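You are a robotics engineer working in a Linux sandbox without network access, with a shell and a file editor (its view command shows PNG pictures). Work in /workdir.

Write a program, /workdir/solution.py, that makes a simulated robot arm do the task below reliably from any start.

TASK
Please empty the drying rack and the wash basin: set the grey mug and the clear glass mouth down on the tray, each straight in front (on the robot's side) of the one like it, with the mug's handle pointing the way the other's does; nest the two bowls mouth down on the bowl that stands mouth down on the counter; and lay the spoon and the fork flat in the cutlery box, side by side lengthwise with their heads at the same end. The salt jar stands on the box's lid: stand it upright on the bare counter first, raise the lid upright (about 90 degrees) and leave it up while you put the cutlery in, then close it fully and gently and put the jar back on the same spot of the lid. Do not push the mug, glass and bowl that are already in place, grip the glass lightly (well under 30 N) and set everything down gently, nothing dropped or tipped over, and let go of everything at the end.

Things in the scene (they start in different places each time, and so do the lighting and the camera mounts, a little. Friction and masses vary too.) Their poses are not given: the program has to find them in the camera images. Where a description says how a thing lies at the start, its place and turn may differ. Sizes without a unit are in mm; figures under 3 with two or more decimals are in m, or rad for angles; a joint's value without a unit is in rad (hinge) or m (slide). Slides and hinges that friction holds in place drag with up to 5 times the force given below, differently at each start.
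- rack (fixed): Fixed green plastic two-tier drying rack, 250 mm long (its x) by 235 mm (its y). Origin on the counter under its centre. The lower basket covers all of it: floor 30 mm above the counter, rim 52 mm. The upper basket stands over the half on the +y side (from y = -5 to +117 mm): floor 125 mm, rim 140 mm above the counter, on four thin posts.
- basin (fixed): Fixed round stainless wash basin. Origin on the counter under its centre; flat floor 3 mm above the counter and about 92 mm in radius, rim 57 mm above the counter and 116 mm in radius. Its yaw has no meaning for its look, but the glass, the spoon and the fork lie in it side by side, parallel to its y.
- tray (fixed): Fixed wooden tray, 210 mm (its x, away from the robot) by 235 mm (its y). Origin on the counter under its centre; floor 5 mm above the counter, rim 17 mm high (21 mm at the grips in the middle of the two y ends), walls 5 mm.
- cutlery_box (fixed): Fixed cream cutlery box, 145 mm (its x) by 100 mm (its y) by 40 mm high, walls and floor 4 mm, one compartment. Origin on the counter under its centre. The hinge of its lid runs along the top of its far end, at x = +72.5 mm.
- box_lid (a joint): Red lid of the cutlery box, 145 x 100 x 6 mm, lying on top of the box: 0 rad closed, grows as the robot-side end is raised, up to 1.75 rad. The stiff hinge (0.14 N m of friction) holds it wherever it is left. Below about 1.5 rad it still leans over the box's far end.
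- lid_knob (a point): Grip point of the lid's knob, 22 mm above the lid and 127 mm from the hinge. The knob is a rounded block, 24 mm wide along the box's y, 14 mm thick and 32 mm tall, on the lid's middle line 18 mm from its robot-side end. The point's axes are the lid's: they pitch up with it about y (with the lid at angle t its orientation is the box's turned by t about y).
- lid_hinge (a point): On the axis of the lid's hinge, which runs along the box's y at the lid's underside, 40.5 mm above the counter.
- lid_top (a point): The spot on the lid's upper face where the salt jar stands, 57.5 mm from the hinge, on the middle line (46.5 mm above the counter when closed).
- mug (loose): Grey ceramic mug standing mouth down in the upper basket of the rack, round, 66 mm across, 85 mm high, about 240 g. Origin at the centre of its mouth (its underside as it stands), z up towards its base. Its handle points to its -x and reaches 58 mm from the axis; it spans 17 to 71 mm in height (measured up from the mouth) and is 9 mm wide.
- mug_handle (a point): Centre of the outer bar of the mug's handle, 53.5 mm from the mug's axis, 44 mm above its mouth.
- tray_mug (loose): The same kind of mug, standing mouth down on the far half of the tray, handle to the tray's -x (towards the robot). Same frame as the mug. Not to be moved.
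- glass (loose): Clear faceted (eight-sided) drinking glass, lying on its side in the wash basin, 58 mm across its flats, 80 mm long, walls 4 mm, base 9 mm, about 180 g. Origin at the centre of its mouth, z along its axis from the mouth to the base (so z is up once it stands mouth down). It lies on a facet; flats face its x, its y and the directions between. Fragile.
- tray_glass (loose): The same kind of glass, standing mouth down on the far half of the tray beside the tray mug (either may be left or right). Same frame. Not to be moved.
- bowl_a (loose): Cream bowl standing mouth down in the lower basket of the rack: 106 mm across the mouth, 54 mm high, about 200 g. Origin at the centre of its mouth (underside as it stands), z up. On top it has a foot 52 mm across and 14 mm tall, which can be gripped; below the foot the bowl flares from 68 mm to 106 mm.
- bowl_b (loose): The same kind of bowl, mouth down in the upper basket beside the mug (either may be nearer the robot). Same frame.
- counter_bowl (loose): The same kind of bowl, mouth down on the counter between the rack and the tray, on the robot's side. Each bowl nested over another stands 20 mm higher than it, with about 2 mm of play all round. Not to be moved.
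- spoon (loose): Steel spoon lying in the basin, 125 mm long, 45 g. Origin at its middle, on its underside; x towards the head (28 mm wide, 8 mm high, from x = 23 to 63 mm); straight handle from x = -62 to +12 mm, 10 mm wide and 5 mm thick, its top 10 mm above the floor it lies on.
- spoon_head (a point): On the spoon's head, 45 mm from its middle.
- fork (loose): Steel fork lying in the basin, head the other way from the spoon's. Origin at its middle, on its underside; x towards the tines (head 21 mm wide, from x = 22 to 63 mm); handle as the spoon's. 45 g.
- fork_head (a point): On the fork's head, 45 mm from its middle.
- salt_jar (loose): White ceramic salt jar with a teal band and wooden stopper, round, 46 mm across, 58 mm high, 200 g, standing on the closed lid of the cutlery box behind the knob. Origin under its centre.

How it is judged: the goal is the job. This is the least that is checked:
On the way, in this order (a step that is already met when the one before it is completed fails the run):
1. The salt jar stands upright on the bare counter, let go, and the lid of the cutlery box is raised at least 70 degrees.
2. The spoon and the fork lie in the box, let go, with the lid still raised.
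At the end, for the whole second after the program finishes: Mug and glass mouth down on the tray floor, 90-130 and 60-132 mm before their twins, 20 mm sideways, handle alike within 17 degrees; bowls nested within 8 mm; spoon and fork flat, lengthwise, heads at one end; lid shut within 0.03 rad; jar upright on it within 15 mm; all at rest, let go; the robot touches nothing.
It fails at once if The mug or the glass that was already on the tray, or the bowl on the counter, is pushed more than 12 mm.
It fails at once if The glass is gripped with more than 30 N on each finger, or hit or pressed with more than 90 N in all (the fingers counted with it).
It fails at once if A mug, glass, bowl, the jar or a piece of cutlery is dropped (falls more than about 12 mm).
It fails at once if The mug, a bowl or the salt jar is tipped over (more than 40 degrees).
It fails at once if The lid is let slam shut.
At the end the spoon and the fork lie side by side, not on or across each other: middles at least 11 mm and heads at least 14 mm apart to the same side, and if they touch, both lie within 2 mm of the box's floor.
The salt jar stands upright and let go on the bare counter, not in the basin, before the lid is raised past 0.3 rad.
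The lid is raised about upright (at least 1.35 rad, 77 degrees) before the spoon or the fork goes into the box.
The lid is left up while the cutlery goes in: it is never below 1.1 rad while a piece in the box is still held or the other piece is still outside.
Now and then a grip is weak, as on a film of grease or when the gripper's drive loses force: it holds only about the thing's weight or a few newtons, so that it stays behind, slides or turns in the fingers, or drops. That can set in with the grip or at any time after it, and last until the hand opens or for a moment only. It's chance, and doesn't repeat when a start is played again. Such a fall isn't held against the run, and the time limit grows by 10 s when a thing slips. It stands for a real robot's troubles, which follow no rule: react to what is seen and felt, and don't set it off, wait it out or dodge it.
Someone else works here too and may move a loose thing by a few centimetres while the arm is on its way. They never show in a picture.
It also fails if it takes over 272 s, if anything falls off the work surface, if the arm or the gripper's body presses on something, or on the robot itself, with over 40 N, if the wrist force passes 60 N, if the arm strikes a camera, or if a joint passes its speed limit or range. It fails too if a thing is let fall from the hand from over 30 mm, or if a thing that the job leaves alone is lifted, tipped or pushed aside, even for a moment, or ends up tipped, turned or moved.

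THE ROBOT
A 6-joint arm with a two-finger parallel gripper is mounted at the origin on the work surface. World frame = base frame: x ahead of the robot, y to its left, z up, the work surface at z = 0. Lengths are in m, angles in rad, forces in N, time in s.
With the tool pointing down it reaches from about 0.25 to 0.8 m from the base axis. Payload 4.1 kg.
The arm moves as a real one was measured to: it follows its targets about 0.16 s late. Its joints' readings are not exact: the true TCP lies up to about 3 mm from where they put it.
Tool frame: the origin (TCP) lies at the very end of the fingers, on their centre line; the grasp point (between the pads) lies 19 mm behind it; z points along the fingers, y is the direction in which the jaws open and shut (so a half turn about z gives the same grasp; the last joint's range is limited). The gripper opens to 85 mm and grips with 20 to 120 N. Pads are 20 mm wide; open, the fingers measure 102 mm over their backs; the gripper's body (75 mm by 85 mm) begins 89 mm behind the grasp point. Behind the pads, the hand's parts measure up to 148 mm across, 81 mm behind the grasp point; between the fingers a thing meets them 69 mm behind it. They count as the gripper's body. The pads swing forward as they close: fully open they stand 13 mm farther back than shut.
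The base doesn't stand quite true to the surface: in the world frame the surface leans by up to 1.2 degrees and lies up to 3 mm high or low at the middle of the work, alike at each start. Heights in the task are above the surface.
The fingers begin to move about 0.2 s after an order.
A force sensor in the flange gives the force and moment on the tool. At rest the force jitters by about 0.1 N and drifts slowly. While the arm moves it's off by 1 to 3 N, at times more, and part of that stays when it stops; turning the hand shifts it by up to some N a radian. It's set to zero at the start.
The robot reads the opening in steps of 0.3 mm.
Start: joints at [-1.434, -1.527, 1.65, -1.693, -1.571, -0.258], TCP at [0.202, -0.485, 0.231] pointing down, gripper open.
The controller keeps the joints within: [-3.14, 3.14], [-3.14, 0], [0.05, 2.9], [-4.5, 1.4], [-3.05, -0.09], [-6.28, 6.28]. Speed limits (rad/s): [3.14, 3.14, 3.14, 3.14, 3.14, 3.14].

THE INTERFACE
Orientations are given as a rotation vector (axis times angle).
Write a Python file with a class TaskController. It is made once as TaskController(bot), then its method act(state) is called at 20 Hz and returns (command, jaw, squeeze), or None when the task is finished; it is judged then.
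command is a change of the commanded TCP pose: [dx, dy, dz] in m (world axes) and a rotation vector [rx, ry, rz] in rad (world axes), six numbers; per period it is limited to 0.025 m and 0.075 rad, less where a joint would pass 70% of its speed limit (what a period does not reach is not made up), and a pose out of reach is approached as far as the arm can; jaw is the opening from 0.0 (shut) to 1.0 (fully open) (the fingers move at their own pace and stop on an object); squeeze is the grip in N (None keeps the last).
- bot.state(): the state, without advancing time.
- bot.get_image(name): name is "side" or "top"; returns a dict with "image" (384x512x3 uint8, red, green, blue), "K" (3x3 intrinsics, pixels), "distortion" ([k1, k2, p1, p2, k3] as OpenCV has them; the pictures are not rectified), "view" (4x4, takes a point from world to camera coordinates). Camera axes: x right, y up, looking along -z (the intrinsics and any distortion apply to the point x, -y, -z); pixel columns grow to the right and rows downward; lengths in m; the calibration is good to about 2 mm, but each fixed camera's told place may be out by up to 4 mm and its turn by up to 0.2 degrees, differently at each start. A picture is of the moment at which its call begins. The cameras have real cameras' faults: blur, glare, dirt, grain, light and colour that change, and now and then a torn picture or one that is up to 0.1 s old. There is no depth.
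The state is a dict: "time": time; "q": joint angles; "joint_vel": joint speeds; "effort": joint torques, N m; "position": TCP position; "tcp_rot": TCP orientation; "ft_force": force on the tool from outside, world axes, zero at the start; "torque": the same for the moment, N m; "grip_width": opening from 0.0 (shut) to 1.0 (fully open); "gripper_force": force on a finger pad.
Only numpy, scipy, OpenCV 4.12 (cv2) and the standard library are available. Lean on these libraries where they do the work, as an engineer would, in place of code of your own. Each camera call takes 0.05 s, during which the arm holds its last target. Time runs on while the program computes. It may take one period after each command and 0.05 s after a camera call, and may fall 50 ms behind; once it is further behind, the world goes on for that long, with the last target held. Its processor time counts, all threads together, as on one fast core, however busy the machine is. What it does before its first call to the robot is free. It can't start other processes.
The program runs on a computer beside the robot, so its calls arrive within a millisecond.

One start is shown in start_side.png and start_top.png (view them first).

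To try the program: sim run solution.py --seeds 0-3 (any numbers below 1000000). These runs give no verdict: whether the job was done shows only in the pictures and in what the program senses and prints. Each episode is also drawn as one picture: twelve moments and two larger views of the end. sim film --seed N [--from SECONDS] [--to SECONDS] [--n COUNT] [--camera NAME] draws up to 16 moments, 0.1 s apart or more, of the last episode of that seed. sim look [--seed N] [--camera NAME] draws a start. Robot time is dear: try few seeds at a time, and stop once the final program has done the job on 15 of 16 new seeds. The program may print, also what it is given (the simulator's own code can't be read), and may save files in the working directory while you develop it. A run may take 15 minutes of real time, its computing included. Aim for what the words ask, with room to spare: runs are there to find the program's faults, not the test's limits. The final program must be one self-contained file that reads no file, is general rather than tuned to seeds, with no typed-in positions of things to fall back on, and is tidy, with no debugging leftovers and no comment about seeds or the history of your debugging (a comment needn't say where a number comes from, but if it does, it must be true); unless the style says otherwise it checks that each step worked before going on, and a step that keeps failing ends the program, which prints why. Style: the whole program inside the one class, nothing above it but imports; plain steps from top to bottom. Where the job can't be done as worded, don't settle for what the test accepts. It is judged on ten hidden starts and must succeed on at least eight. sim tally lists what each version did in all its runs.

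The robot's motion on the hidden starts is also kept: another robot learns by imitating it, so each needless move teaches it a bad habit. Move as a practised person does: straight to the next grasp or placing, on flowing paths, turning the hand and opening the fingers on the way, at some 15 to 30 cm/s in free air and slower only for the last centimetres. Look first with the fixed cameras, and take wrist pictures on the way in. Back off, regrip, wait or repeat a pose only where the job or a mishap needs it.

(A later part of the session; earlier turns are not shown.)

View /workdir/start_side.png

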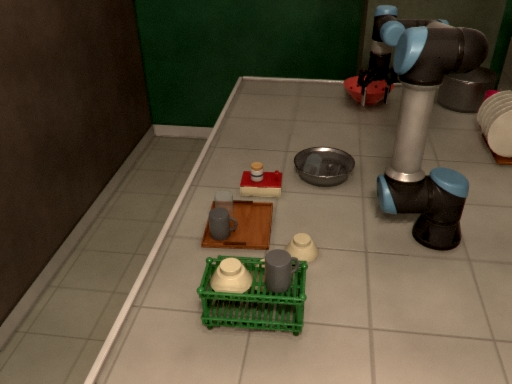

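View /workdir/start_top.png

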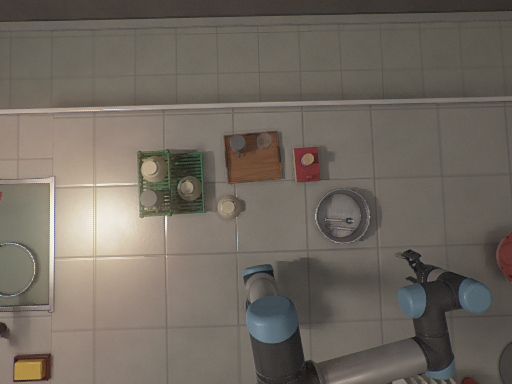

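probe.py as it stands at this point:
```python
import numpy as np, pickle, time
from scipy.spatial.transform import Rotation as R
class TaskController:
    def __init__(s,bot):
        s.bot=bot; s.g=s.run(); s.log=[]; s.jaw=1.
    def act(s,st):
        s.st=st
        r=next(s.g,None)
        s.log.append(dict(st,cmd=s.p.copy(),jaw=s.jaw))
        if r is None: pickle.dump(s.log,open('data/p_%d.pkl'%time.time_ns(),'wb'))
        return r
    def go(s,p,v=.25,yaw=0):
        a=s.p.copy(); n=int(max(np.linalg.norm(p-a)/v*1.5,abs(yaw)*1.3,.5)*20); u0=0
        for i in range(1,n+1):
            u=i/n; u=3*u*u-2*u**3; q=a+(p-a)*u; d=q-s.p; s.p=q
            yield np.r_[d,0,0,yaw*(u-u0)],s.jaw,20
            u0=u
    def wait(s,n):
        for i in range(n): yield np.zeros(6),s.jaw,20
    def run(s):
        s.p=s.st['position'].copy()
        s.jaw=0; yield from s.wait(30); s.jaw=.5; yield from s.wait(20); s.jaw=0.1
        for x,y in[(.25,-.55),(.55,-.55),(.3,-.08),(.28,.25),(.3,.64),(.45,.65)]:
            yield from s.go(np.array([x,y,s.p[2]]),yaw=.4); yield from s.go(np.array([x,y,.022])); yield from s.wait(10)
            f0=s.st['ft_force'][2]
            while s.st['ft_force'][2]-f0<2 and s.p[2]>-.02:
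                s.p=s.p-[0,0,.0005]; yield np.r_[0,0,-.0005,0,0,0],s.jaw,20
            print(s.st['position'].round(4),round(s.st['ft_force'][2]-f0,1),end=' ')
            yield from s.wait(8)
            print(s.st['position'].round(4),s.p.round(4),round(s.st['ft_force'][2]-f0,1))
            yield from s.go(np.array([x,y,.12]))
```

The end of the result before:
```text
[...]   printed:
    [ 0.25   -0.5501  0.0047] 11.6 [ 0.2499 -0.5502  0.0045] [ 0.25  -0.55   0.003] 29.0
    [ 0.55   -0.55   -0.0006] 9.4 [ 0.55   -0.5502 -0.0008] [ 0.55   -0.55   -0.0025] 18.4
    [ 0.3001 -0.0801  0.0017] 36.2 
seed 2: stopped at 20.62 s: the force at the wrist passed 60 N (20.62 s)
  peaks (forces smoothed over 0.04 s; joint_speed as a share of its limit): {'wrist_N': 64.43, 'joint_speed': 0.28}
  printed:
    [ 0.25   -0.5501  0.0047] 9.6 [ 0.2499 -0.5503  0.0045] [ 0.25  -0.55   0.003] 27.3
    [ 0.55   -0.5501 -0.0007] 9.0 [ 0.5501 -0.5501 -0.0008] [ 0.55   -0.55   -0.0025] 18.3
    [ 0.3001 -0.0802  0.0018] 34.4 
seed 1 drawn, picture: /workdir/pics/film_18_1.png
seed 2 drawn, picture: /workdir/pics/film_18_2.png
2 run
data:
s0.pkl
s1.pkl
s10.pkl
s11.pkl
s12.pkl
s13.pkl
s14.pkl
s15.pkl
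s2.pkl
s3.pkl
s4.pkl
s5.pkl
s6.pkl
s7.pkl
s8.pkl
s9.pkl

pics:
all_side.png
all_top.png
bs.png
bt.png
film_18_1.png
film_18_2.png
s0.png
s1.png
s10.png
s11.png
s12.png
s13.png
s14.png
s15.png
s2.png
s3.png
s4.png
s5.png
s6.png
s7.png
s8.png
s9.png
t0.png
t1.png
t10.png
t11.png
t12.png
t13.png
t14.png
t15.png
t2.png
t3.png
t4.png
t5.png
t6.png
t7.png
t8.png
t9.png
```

```bash
cd /workdir; python3 - <<'E'
s=open('probe.py').read()
s=s.replace("s.jaw=0; yield from","s.p=s.p+[0,0,.004]; yield np.r_[0,0,.004,0,0,0],1,20\n        yield from s.wait(15)\n        s.jaw=0; yield from")
s=s.replace(".022]",".009]").replace(".0005",".0002").replace("-f0<2","-f0<1.5")
s=s.replace("            yield from s.wait(8)","            d=s.st['position'][2]-s.p[2]; s.p=s.p+[0,0,d]; yield np.r_[0,0,d,0,0,0],s.jaw,20\n            F=[]\n            for i in range(8):\n                F.append(round(s.st['ft_force'][2]-f0,1).item()); yield from s.wait(1)\n            print(F)")
s=s.replace("(.3,.64),(.45,.65)","(.25,.5),(.3,.64),(.45,.65)")
open('probe.py','w').write(s)
E
sim run probe.py --seeds 1-3; python3 - <<'E'
import pickle,glob,numpy as np
np.set_printoptions(precision=4,suppress=True,linewidth=200)
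L=pickle.load(open(sorted(glob.glob('/workdir/data/p_*'))[0],'rb'))
for l in L[:60]+L[60:220:3]: print(round(l['time'],2),l['cmd'],l['position'],l['jaw'],round(l['grip_width']*85,1),round(l['gripper_force'],1),l['ft_force'].round(1),l['torque'].round(2))
E
```

View /workdir/pics/film_18_1.png

```text
seed 1: ran (48.7 s)
  peaks (forces smoothed over 0.04 s; joint_speed as a share of its limit): {'wrist_N': 15.7, 'joint_speed': 0.29}
  printed:
    [ 0.25   -0.55    0.0048] 2.7 [5.5, 4.3, 2.6, 1.5, 1.2, 1.2, 1.0, 1.0]
    [ 0.25   -0.55    0.0049] [ 0.25   -0.55    0.0048] 0.7
    [ 5.500e-01 -5.501e-01 -5.000e-04] 3.2 [5.1, 3.7, 2.4, 1.7, 1.3, 1.4, 1.2, 1.1]
    [ 5.5e-01 -5.5e-01 -5.0e-04] [ 5.5e-01 -5.5e-01 -5.0e-04] 1.1
    [ 0.3    -0.08    0.0021] 4.9 [15.4, 13.6, 7.6, 4.7, 3.1, 2.3, 1.7, 1.8]
    [ 0.3    -0.08    0.0021] [ 0.3    -0.08    0.0021] 1.6
    [0.28   0.2501 0.0007] 7.3 [15.9, 13.3, 7.9, 5.6, 4.5, 3.8, 3.3, 3.4]
    [0.28   0.2501 0.0007] [0.28   0.25   0.0007] 3.3
    [ 2.500e-01  5.001e-01 -1.000e-04] 5.0 [8.1, 6.6, 3.8, 2.4, 2.1, 1.6, 1.6, 1.6]
    [ 0.25  0.5  -0.  ] [ 2.5e-01  5.0e-01 -1.0e-04] 1.5
    [ 0.3     0.64   -0.0017] 4.6 [6.5, 4.9, 3.3, 2.3, 2.1, 1.6, 1.6, 1.5]
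    [ 0.3     0.64   -0.0016] [ 0.3     0.64   -0.0017] 1.5
    [ 0.4499  0.65   -0.0044] 2.9 [4.1, 3.3, 2.3, 2.0, 1.6, 1.6, 1.4, 1.3]
    [ 0.45    0.65   -0.0043] [ 0.45    0.65   -0.0044] 1.5
seed 2: ran (48.7 s)
  peaks (forces smoothed over 0.04 s; joint_speed as a share of its limit): {'wrist_N': 14.94, 'joint_speed': 0.29}
  printed:
    [ 0.25   -0.55    0.0049] 2.6 [5.3, 3.8, 2.1, 1.2, 0.7, 0.7, 0.6, 0.2]
    [ 0.25   -0.55    0.0049] [ 0.25   -0.55    0.0049] 0.4
    [ 5.5e-01 -5.5e-01 -5.0e-04] 2.6 [4.3, 2.8, 1.7, 1.1, 0.7, 0.8, 0.5, 0.6]
    [ 5.5e-01 -5.5e-01 -5.0e-04] [ 5.5e-01 -5.5e-01 -5.0e-04] 0.3
    [ 0.3    -0.08    0.0021] 3.4 [13.9, 12.5, 6.3, 3.4, 1.9, 1.0, 0.6, 0.5]
    [ 0.3    -0.08    0.0021] [ 0.3    -0.08    0.0021] 0.4
    [0.28   0.25   0.0007] 7.3 [15.0, 13.1, 7.5, 4.9, 3.9, 3.3, 3.1, 2.9]
    [0.28   0.25   0.0008] [0.28   0.25   0.0007] 2.7
    [ 2.5e-01  5.0e-01 -1.0e-04] 4.5 [7.8, 6.4, 4.1, 2.7, 2.5, 2.0, 2.0, 1.9]
    [ 0.25  0.5  -0.  ] [ 2.5e-01  5.0e-01 -1.0e-04] 1.7
    [ 0.3     0.64   -0.0017] 2.6 [4.9, 3.4, 1.6, 0.8, 0.3, 0.1, 0.1, -0.0]
    [ 0.3     0.64   -0.0016] [ 0.3     0.64   -0.0017] -0.1
    [ 0.45    0.65   -0.0043] 1.9 [2.8, 1.7, 0.7, 0.2, -0.1, -0.2, -0.5, -0.4]
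    [ 0.45    0.65   -0.0043] [ 0.45    0.65   -0.0043] -0.5
seed 3: ran (48.7 s)
  peaks (forces smoothed over 0.04 s; joint_speed as a share of its limit): {'wrist_N': 15.8, 'joint_speed': 0.29}
  printed:
    [ 0.25   -0.55    0.0048] 3.6 [6.5, 5.3, 3.7, 2.9, 2.5, 2.1, 2.1, 1.9]
    [ 0.25   -0.55    0.0049] [ 0.25   -0.55    0.0048] 1.9
    [ 5.5e-01 -5.5e-01 -5.0e-04] 2.2 [3.9, 3.0, 1.5, 0.9, 0.9, 0.8, 0.6, 0.7]
    [ 5.499e-01 -5.500e-01 -5.000e-04] [ 5.5e-01 -5.5e-01 -5.0e-04] 0.6
    [ 0.3   -0.08   0.002] 4.9 [15.5, 13.8, 8.5, 5.4, 3.7, 3.1, 2.6, 2.4]
    [ 0.3    -0.08    0.0021] [ 0.3   -0.08   0.002] 2.3
    [0.28   0.25   0.0007] 8.1 [16.5, 13.9, 8.4, 5.7, 4.5, 3.9, 3.6, 3.5]
    [0.28   0.25   0.0007] [0.28   0.25   0.0007] 3.4
    [ 2.500e-01  5.001e-01 -1.000e-04] 4.4 [7.3, 5.9, 3.4, 2.0, 1.4, 1.1, 1.0, 0.6]
    [ 0.25  0.5  -0.  ] [ 2.5e-01  5.0e-01 -1.0e-04] 0.9
    [ 0.3     0.64   -0.0016] 4.4 [6.2, 5.1, 3.3, 2.4, 2.1, 1.9, 1.6, 1.8]
    [ 0.3     0.64   -0.0016] [ 0.3     0.64   -0.0016] 1.6
    [ 0.45    0.65   -0.0044] 2.4 [3.6, 2.5, 1.4, 1.1, 0.7, 0.7, 0.5, 0.6]
    [ 0.45    0.65   -0.0043] [ 0.45    0.65   -0.0044] 0.9
seed 1 drawn, picture: /workdir/pics/film_21_1.png
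seed 2 drawn, picture: /workdir/pics/film_21_2.png
seed 3 drawn, picture: /workdir/pics/film_21_3.png
3 run
0.0 [ 0.2019 -0.4846  0.2352] [ 0.2019 -0.4846  0.2312] 1.0 85.1 0.0 [0. 0. 0.] [0.01 0.01 0.  ]
0.05 [ 0.2019 -0.4846  0.2352] [ 0.2019 -0.4846  0.2312] 1.0 85.1 0.0 [-0.1 -0.  -0.2] [0.   0.   0.01]
0.1 [ 0.2019 -0.4846  0.2352] [ 0.2019 -0.4845  0.2317] 1.0 85.1 0.0 [ 0.2  0.1 -0.3] [ 0.   -0.01 -0.01]
0.15 [ 0.2019 -0.4846  0.2352] [ 0.2019 -0.4846  0.2329] 1.0 85.1 0.0 [-0.3  0.4  0.1] [ 0. -0. -0.]
0.2 [ 0.2019 -0.4846  0.2352] [ 0.2019 -0.4846  0.2339] 1.0 85.1 0.0 [ 0.1  0.3 -0.4] [ 0.   -0.    0.01]
0.25 [ 0.2019 -0.4846  0.2352] [ 0.2019 -0.4847  0.2345] 1.0 85.1 0.0 [-0.2  0.4 -0.7] [ 0.01  0.01 -0.01]
0.3 [ 0.2019 -0.4846  0.2352] [ 0.2019 -0.4846  0.2347] 1.0 85.1 0.0 [-0.2  0.8 -0.3] [ 0.02 -0.   -0.  ]
0.35 [ 0.2019 -0.4846  0.2352] [ 0.2019 -0.4846  0.2349] 1.0 85.1 0.0 [ 0.1  1.  -0.1] [0. 0. 0.]
0.4 [ 0.2019 -0.4846  0.2352] [ 0.2019 -0.4846  0.235 ] 1.0 85.1 0.0 [ 0.3  0.9 -0.4] [-0.    0.    0.01]
0.45 [ 0.2019 -0.4846  0.2352] [ 0.2019 -0.4846  0.2351] 1.0 85.1 0.0 [-0.   1.  -0.1] [-0.   -0.   -0.01]
0.5 [ 0.2019 -0.4846  0.2352] [ 0.2019 -0.4846  0.2351] 1.0 85.1 0.0 [ 0.1  0.9 -0.2] [ 0.02 -0.    0.  ]
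0.55 [ 0.2019 -0.4846  0.2352] [ 0.2019 -0.4846  0.2352] 1.0 85.1 0.0 [-0.   0.9 -0.1] [ 0.02  0.   -0.01]
0.6 [ 0.2019 -0.4846  0.2352] [ 0.2019 -0.4846  0.2352] 1.0 85.1 0.0 [ 0.   0.8 -0.3] [0.01 0.   0.  ]
0.65 [ 0.2019 -0.4846  0.2352] [ 0.2019 -0.4846  0.2352] 1.0 85.1 0.0 [ 0.1  1.  -0.3] [ 0.02 -0.    0.  ]
0.7 [ 0.2019 -0.4846  0.2352] [ 0.2019 -0.4846  0.2352] 1.0 85.1 0.0 [ 0.   1.1 -0.3] [0.01 0.   0.  ]
0.75 [ 0.2019 -0.4846  0.2352] [ 0.2019 -0.4846  0.2351] 1.0 85.1 0.0 [ 0.   1.1 -0.5] [0.02 0.   0.  ]
0.8 [ 0.2019 -0.4846  0.2352] [ 0.2019 -0.4846  0.2352] 0 85.1 0.0 [ 0.1  0.9 -0.4] [ 0.02 -0.01 -0.01]
0.85 [ 0.2019 -0.4846  0.2352] [ 0.2019 -0.4846  0.2352] 0 85.1 0.0 [-0.   0.9 -0.2] [0.02 0.01 0.  ]
0.9 [ 0.2019 -0.4846  0.2352] [ 0.2019 -0.4846  0.2351] 0 85.1 0.0 [ 0.   0.9 -0.4] [ 0.01 -0.    0.  ]
0.95 [ 0.2019 -0.4846  0.2352] [ 0.2019 -0.4846  0.2352] 0 85.1 0.0 [ 0.1  0.8 -0.4] [-0.  0.  0.]
1.0 [ 0.2019 -0.4846  0.2352] [ 0.2019 -0.4846  0.2352] 0 85.1 0.0 [-0.   0.9 -0.2] [ 0.02  0.   -0.  ]
1.05 [ 0.2019 -0.4846  0.2352] [ 0.2019 -0.4846  0.2352] 0 79.1 0.0 [ 0.1  0.7 -0.6] [ 0.01 -0.   -0.  ]
1.1 [ 0.2019 -0.4846  0.2352] [ 0.2019 -0.4846  0.2352] 0 71.7 0.0 [-0.1  0.7 -0.5] [ 0.01  0.   -0.  ]
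1.15 [ 0.2019 -0.4846  0.2352] [ 0.2019 -0.4846  0.2352] 0 64.2 0.0 [ 0.1  0.9 -0.5] [0.   0.01 0.01]
1.2 [ 0.2019 -0.4846  0.2352] [ 0.2019 -0.4846  0.2351] 0 56.8 0.0 [-0.1  0.9 -0.6] [ 0. -0. -0.]
1.25 [ 0.2019 -0.4846  0.2352] [ 0.2019 -0.4846  0.2352] 0 49.3 0.0 [ 0.1  0.6 -0.4] [-0.  0.  0.]
1.3 [ 0.2019 -0.4846  0.2352] [ 0.2019 -0.4846  0.2351] 0 41.9 0.0 [ 0.   0.7 -0.4] [ 0.01 -0.02  0.01]
1.35 [ 0.2019 -0.4846  0.2352] [ 0.2019 -0.4846  0.2352] 0 34.4 0.0 [ 0.1  0.7 -0.4] [0.01 0.01 0.01]
1.4 [ 0.2019 -0.4846  0.2352] [ 0.2019 -0.4846  0.2352] 0 26.9 0.0 [-0.   0.8 -0.2] [ 0.02 -0.01  0.01]
1.45 [ 0.2019 -0.4846  0.2352] [ 0.2019 -0.4846  0.2352] 0 19.5 0.0 [ 0.1  0.9 -0.5] [-0.01 -0.01  0.  ]
1.5 [ 0.2019 -0.4846  0.2352] [ 0.2019 -0.4846  0.2351] 0 12.0 0.0 [ 0.   0.6 -0.5] [0.   0.   0.01]
1.55 [ 0.2019 -0.4846  0.2352] [ 0.2019 -0.4846  0.2352] 0 4.6 0.0 [ 0.2  0.8 -0.3] [ 0.02 -0.   -0.  ]
1.6 [ 0.2019 -0.4846  0.2352] [ 0.2019 -0.4846  0.2352] 0 0.3 0.0 [-0.1  0.7 -0.4] [ 0.   -0.01  0.  ]
1.65 [ 0.2019 -0.4846  0.2352] [ 0.2019 -0.4846  0.2352] 0 0.0 0.0 [ 0.   0.9 -0.3] [ 0.02  0.01 -0.  ]
1.7 [ 0.2019 -0.4846  0.2352] [ 0.2019 -0.4846  0.2352] 0 0.0 0.0 [ 0.   0.9 -0.3] [ 0.02  0.   -0.01]
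1.75 [ 0.2019 -0.4846  0.2352] [ 0.2019 -0.4846  0.2352] 0 0.0 0.0 [ 0.   0.8 -0.2] [ 0.01  0.01 -0.  ]
1.8 [ 0.2019 -0.4846  0.2352] [ 0.202  -0.4846  0.2352] 0 0.0 0.0 [ 0.   0.7 -0.2] [ 0. -0. -0.]
1.85 [ 0.2019 -0.4846  0.2352] [ 0.2019 -0.4846  0.2352] 0 0.0 0.0 [ 0.1  0.9 -0.2] [ 0.01  0.01 -0.01]
1.9 [ 0.2019 -0.4846  0.2352] [ 0.2019 -0.4846  0.2352] 0 0.0 0.0 [ 0.3  0.8 -0.4] [0.01 0.   0.01]
1.95 [ 0.2019 -0.4846  0.2352] [ 0.2019 -0.4846  0.2352] 0 0.0 0.0 [ 0.1  0.9 -0.3] [ 0.01 -0.01 -0.02]
2.0 [ 0.2019 -0.4846  0.2352] [ 0.2019 -0.4846  0.2351] 0 0.0 0.0 [ 0.1  0.8 -0.3] [0.01 0.   0.  ]
2.05 [ 0.2019 -0.4846  0.2352] [ 0.2019 -0.4846  0.2352] 0 0.0 0.0 [ 0.1  1.  -0.2] [ 0.02 -0.    0.  ]
2.1 [ 0.2019 -0.4846  0.2352] [ 0.2019 -0.4846  0.2352] 0 0.0 0.0 [0.1 0.9 0.1] [-0.    0.   -0.01]
2.15 [ 0.2019 -0.4846  0.2352] [ 0.2019 -0.4846  0.2352] 0 0.0 0.0 [-0.1  0.8 -0.3] [ 0.01  0.   -0.  ]
2.2 [ 0.2019 -0.4846  0.2352] [ 0.2019 -0.4846  0.2352] 0 0.0 0.0 [ 0.   0.7 -0.3] [0.02 0.   0.01]
2.25 [ 0.2019 -0.4846  0.2352] [ 0.2019 -0.4846  0.2352] 0 0.0 0.0 [-0.   0.7 -0.3] [0.01 0.   0.  ]
2.3 [ 0.2019 -0.4846  0.2352] [ 0.2019 -0.4846  0.2352] 0.5 0.0 0.0 [ 0.2  0.9 -0.4] [ 0.01 -0.01  0.  ]
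2.35 [ 0.2019 -0.4846  0.2352] [ 0.2019 -0.4846  0.2351] 0.5 0.0 0.0 [ 0.   0.8 -0.4] [ 0.02  0.   -0.  ]
2.4 [ 0.2019 -0.4846  0.2352] [ 0.202  -0.4846  0.2352] 0.5 0.0 0.0 [-0.2  0.8 -0.2] [ 0.01 -0.01  0.01]
2.45 [ 0.2019 -0.4846  0.2352] [ 0.2019 -0.4846  0.2351] 0.5 0.0 0.0 [ 0.   0.9 -0.3] [ 0.02 -0.   -0.  ]
2.5 [ 0.2019 -0.4846  0.2352] [ 0.2019 -0.4846  0.2351] 0.5 0.0 0.0 [-0.   0.8 -0.3] [ 0.02 -0.    0.  ]
2.55 [ 0.2019 -0.4846  0.2352] [ 0.2019 -0.4846  0.2352] 0.5 6.0 0.0 [-0.   0.9 -0.3] [0.02 0.01 0.  ]
2.6 [ 0.2019 -0.4846  0.2352] [ 0.2019 -0.4846  0.2352] 0.5 13.5 0.0 [-0.   0.8 -0.6] [0.   0.01 0.01]
2.65 [ 0.2019 -0.4846  0.2352] [ 0.2019 -0.4846  0.2351] 0.5 20.9 0.0 [-0.1  1.  -0.2] [ 0.02 -0.    0.  ]
2.7 [ 0.2019 -0.4846  0.2352] [ 0.2019 -0.4846  0.2352] 0.5 28.4 0.0 [-0.1  1.  -0.3] [ 0.01  0.01 -0.  ]
2.75 [ 0.2019 -0.4846  0.2352] [ 0.2019 -0.4846  0.2352] 0.5 35.8 0.0 [ 0.1  0.8 -0.3] [0.   0.   0.01]
2.8 [ 0.2019 -0.4846  0.2352] [ 0.2019 -0.4846  0.2352] 0.5 41.9 0.0 [-0.   0.9 -0.3] [ 0.01 -0.   -0.01]
2.85 [ 0.2019 -0.4846  0.2352] [ 0.2019 -0.4846  0.2351] 0.5 42.4 0.0 [ 0.1  0.9 -0.2] [ 0.01  0.01 -0.  ]
2.9 [ 0.2019 -0.4846  0.2352] [ 0.2019 -0.4846  0.2352] 0.5 42.4 0.0 [-0.   0.9 -0.5] [ 0.02  0.01 -0.  ]
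2.95 [ 0.2019 -0.4846  0.2352] [ 0.2019 -0.4846  0.2352] 0.5 42.4 0.0 [ 0.1  1.  -0.5] [ 0.01 -0.01 -0.  ]
3.0 [ 0.2019 -0.4846  0.2352] [ 0.2019 -0.4846  0.2351] 0.5 42.4 0.0 [-0.3  0.9 -0.2] [ 0.01  0.01 -0.  ]
3.15 [ 0.2019 -0.4846  0.2352] [ 0.2019 -0.4846  0.2352] 0.5 42.4 0.0 [ 0.1  0.9 -0.3] [0.01 0.02 0.  ]
3.3 [ 0.2033 -0.4864  0.2352] [ 0.2019 -0.4846  0.2351] 0.1 42.4 0.0 [-0.3  0.6 -0.2] [0.02 0.01 0.01]
3.45 [ 0.2188 -0.5076  0.2352] [ 0.2032 -0.4863  0.2352] 0.1 42.4 0.0 [-0.6  2.   0.2] [ 0.13  0.08 -0.01]
3.6 [ 0.2396 -0.5359  0.2352] [ 0.2139 -0.5012  0.2356] 0.1 29.2 0.0 [ 0.3  1.  -1.2] [0.1  0.06 0.03]
3.75 [ 0.25   -0.55    0.2352] [ 0.2321 -0.5263  0.2357] 0.1 8.9 0.0 [ 2.3  1.4 -0.6] [-0.04 -0.04  0.02]
3.9 [ 0.25   -0.55    0.2274] [ 0.2456 -0.5443  0.235 ] 0.1 8.6 0.0 [1.1 0.9 0.5] [-0.12 -0.09  0.03]
4.05 [ 0.25   -0.55    0.2066] [ 0.2492 -0.5491  0.2296] 0.1 8.6 0.0 [1.2 2.1 0.6] [ 0.   -0.01  0.03]
4.2 [ 0.25   -0.55    0.1765] [ 0.2499 -0.5502  0.2134] 0.1 8.6 0.0 [1.1 0.7 0.7] [-0.   -0.    0.02]
4.35 [ 0.25   -0.55    0.1408] [ 0.2501 -0.5504  0.1867] 0.1 8.6 0.0 [0.9 2.  0.5] [ 0.02 -0.01  0.02]
4.5 [ 0.25   -0.55    0.1033] [ 0.2502 -0.5506  0.1532] 0.1 8.6 0.0 [1.8 1.6 1.3] [ 0.   -0.01  0.04]
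4.65 [ 0.25   -0.55    0.0676] [ 0.2501 -0.5506  0.1166] 0.1 8.6 0.0 [1.8 1.  0.3] [ 0.01 -0.    0.03]
4.8 [ 0.25   -0.55    0.0375] [ 0.2501 -0.5505  0.0805] 0.1 8.6 0.0 [1.9 2.  0.5] [ 0.01 -0.02  0.03]
4.95 [ 0.25   -0.55    0.0168] [ 0.25   -0.5503  0.0486] 0.1 8.6 0.0 [ 1.2  0.7 -0.8] [ 0.01 -0.    0.04]
5.1 [ 0.25  -0.55   0.009] [ 0.25   -0.55    0.0247] 0.1 8.6 0.0 [ 1.9  2.4 -0.2] [ 0.   -0.02  0.04]
5.25 [ 0.25  -0.55   0.009] [ 0.2499 -0.5499  0.0124] 0.1 8.6 0.0 [ 1.1  2.4 -0.6] [-0.   -0.01  0.03]
5.4 [ 0.25  -0.55   0.009] [ 0.25   -0.5499  0.0095] 0.1 8.6 0.0 [1.3 1.5 0.7] [-0.   -0.02  0.04]
5.55 [ 0.25  -0.55   0.009] [ 0.25   -0.55    0.0091] 0.1 8.6 0.0 [1.2 1.6 0.7] [ 0.01 -0.01  0.02]
5.7 [ 0.25   -0.55    0.0086] [ 0.25  -0.55   0.009] 0.1 8.6 0.0 [1.1 1.5 0.7] [-0.01 -0.01  0.02]
5.85 [ 0.25  -0.55   0.008] [ 0.25   -0.55    0.0088] 0.1 8.6 0.0 [0.9 1.4 0.7] [-0.   -0.01  0.02]
6.0 [ 0.25   -0.55    0.0074] [ 0.25   -0.55    0.0082] 0.1 8.6 0.0 [0.1 1.3 0.8] [0.   0.01 0.01]
6.15 [ 0.25   -0.55    0.0068] [ 0.25   -0.55    0.0076] 0.1 8.6 0.0 [0.6 1.7 0.5] [-0.   -0.02  0.04]
6.3 [ 0.25   -0.55    0.0062] [ 0.25   -0.55    0.0071] 0.1 8.6 0.0 [0.3 1.8 0.3] [ 0.01 -0.01  0.01]
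6.45 [ 0.25   -0.55    0.0056] [ 0.25   -0.55    0.0064] 0.1 8.6 0.0 [0.3 1.9 0.4] [-0.   -0.01  0.02]
6.6 [ 0.25  -0.55   0.005] [ 0.25   -0.55    0.0058] 0.1 8.6 0.0 [1.2 2.  0.2] [ 0.01 -0.01  0.04]
6.75 [ 0.25   -0.55    0.0044] [ 0.25   -0.55    0.0052] 0.1 8.6 0.0 [1.1 2.  0.5] [-0.01 -0.02  0.03]
6.9 [ 0.25   -0.55    0.0048] [ 0.2499 -0.5501  0.0048] 0.1 8.6 2.9 [0.3 4.5 6.1] [0.71 0.33 0.  ]
7.05 [ 0.25   -0.55    0.0048] [ 0.25   -0.55    0.0048] 0.1 8.6 0.9 [1.3 2.8 2.1] [0.28 0.13 0.03]
7.2 [ 0.25   -0.55    0.0048] [ 0.25   -0.55    0.0049] 0.1 8.6 0.6 [1.2 2.4 1.6] [0.15 0.06 0.03]
7.35 [ 0.25   -0.55    0.0122] [ 0.25   -0.55    0.0049] 0.1 8.6 0.5 [1.2 2.1 1.2] [0.11 0.05 0.03]
7.5 [ 0.25   -0.55    0.0428] [ 0.25   -0.5497  0.0099] 0.1 8.6 0.0 [ 1.   2.  -0.7] [ 0.01 -0.01  0.04]
7.65 [ 0.25  -0.55   0.082] [ 0.25   -0.55    0.0329] 0.1 8.6 0.0 [ 1.1  0.6 -1. ] [ 0.01 -0.02  0.01]
7.8 [ 0.25   -0.55    0.1127] [ 0.2501 -0.5505  0.0683] 0.1 8.6 0.0 [0.7 1.3 0.8] [-0.01  0.01  0.02]
7.95 [ 0.2507 -0.55    0.12  ] [ 0.2502 -0.5506  0.1011] 0.1 8.6 0.0 [2.6 1.2 1.7] [ 0.01 -0.02  0.05]
8.1 [ 0.2603 -0.55    0.12  ] [ 0.2507 -0.5504  0.1165] 0.1 8.6 0.0 [0.7 1.7 0.9] [0.01 0.04 0.02]
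8.25 [ 0.2796 -0.55    0.12  ] [ 0.2574 -0.5501  0.1195] 0.1 8.6 0.0 [-0.5  2.2 -0. ] [0.03 0.07 0.02]
8.4 [ 0.3066 -0.55    0.12  ] [ 0.2733 -0.5502  0.1199] 0.1 8.6 0.0 [1.  2.1 0.1] [0.02 0.07 0.02]
8.55 [ 0.3391 -0.55    0.12  ] [ 0.2973 -0.5502  0.12  ] 0.1 8.6 0.0 [0.4 2.2 0.5] [-0.    0.05  0.03]
8.7 [ 0.3751 -0.55    0.12  ] [ 0.3277 -0.5504  0.1201] 0.1 8.6 0.0 [ 1.   1.6 -0.5] [0.01 0.03 0.03]
8.85 [ 0.4125 -0.55    0.12  ] [ 0.3623 -0.5505  0.1202] 0.1 8.6 0.0 [1.4 2.1 0.4] [ 0.01 -0.01  0.04]
9.0 [ 0.4492 -0.55    0.12  ] [ 0.399  -0.5506  0.1202] 0.1 8.6 0.0 [ 1.2  1.8 -0.3] [0.02 0.   0.05]
9.15 [ 0.4831 -0.55    0.12  ] [ 0.4358 -0.5506  0.1202] 0.1 8.6 0.0 [2.1 2.2 0.9] [-0.   -0.03  0.05]
9.3 [ 0.5121 -0.55    0.12  ] [ 0.4706 -0.5505  0.1202] 0.1 8.6 0.0 [ 2.2  3.4 -0. ] [ 0.02 -0.03  0.07]
9.45 [ 0.5342 -0.55    0.12  ] [ 0.5013 -0.5504  0.1201] 0.1 8.6 0.0 [1.9 3.1 0. ] [ 0.01 -0.05  0.05]
9.6 [ 0.5473 -0.55    0.12  ] [ 0.5258 -0.5502  0.12  ] 0.1 8.6 0.0 [2.  3.5 0.3] [ 0.02 -0.07  0.05]
9.75 [ 0.55   -0.55    0.1181] [ 0.542 -0.55   0.12 ] 0.1 8.6 0.0 [1.5 3.4 1. ] [ 0.01 -0.09  0.05]
9.9 [ 0.55   -0.55    0.0949] [ 0.5486 -0.5501  0.1183] 0.1 8.6 0.0 [1.  3.3 0.6] [ 0.03 -0.02  0.06]
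10.05 [ 0.55   -0.55    0.0581] [ 0.55   -0.5503  0.1024] 0.1 8.6 0.0 [3.3 3.4 2.1] [ 0.01 -0.01  0.07]
10.2 [ 0.55  -0.55   0.024] [ 0.5502 -0.5504  0.0707] 0.1 8.6 0.0 [2.2 3.3 0.6] [ 0.02 -0.01  0.07]
10.35 [ 0.55  -0.55   0.009] [ 0.5501 -0.5502  0.0363] 0.1 8.6 0.0 [2.2 2.3 0.1] [ 0.01 -0.02  0.04]
10.5 [ 0.55  -0.55   0.009] [ 0.5499 -0.5498  0.0149] 0.1 8.6 0.0 [ 2.6  3.8 -0.7] [0.02 0.   0.08]
10.65 [ 0.55  -0.55   0.009] [ 0.55   -0.5499  0.0099] 0.1 8.6 0.0 [ 2.1  3.2 -0.3] [ 0.02 -0.    0.05]
10.8 [ 0.55  -0.55   0.009] [ 0.55   -0.55    0.0091] 0.1 8.6 0.0 [2.1 2.8 0. ] [ 0.02 -0.02  0.05]
10.95 [ 0.55   -0.55    0.0086] [ 0.55   -0.5501  0.0091] 0.1 8.6 0.0 [2.4 3.1 0.1] [ 0.03 -0.    0.07]
```

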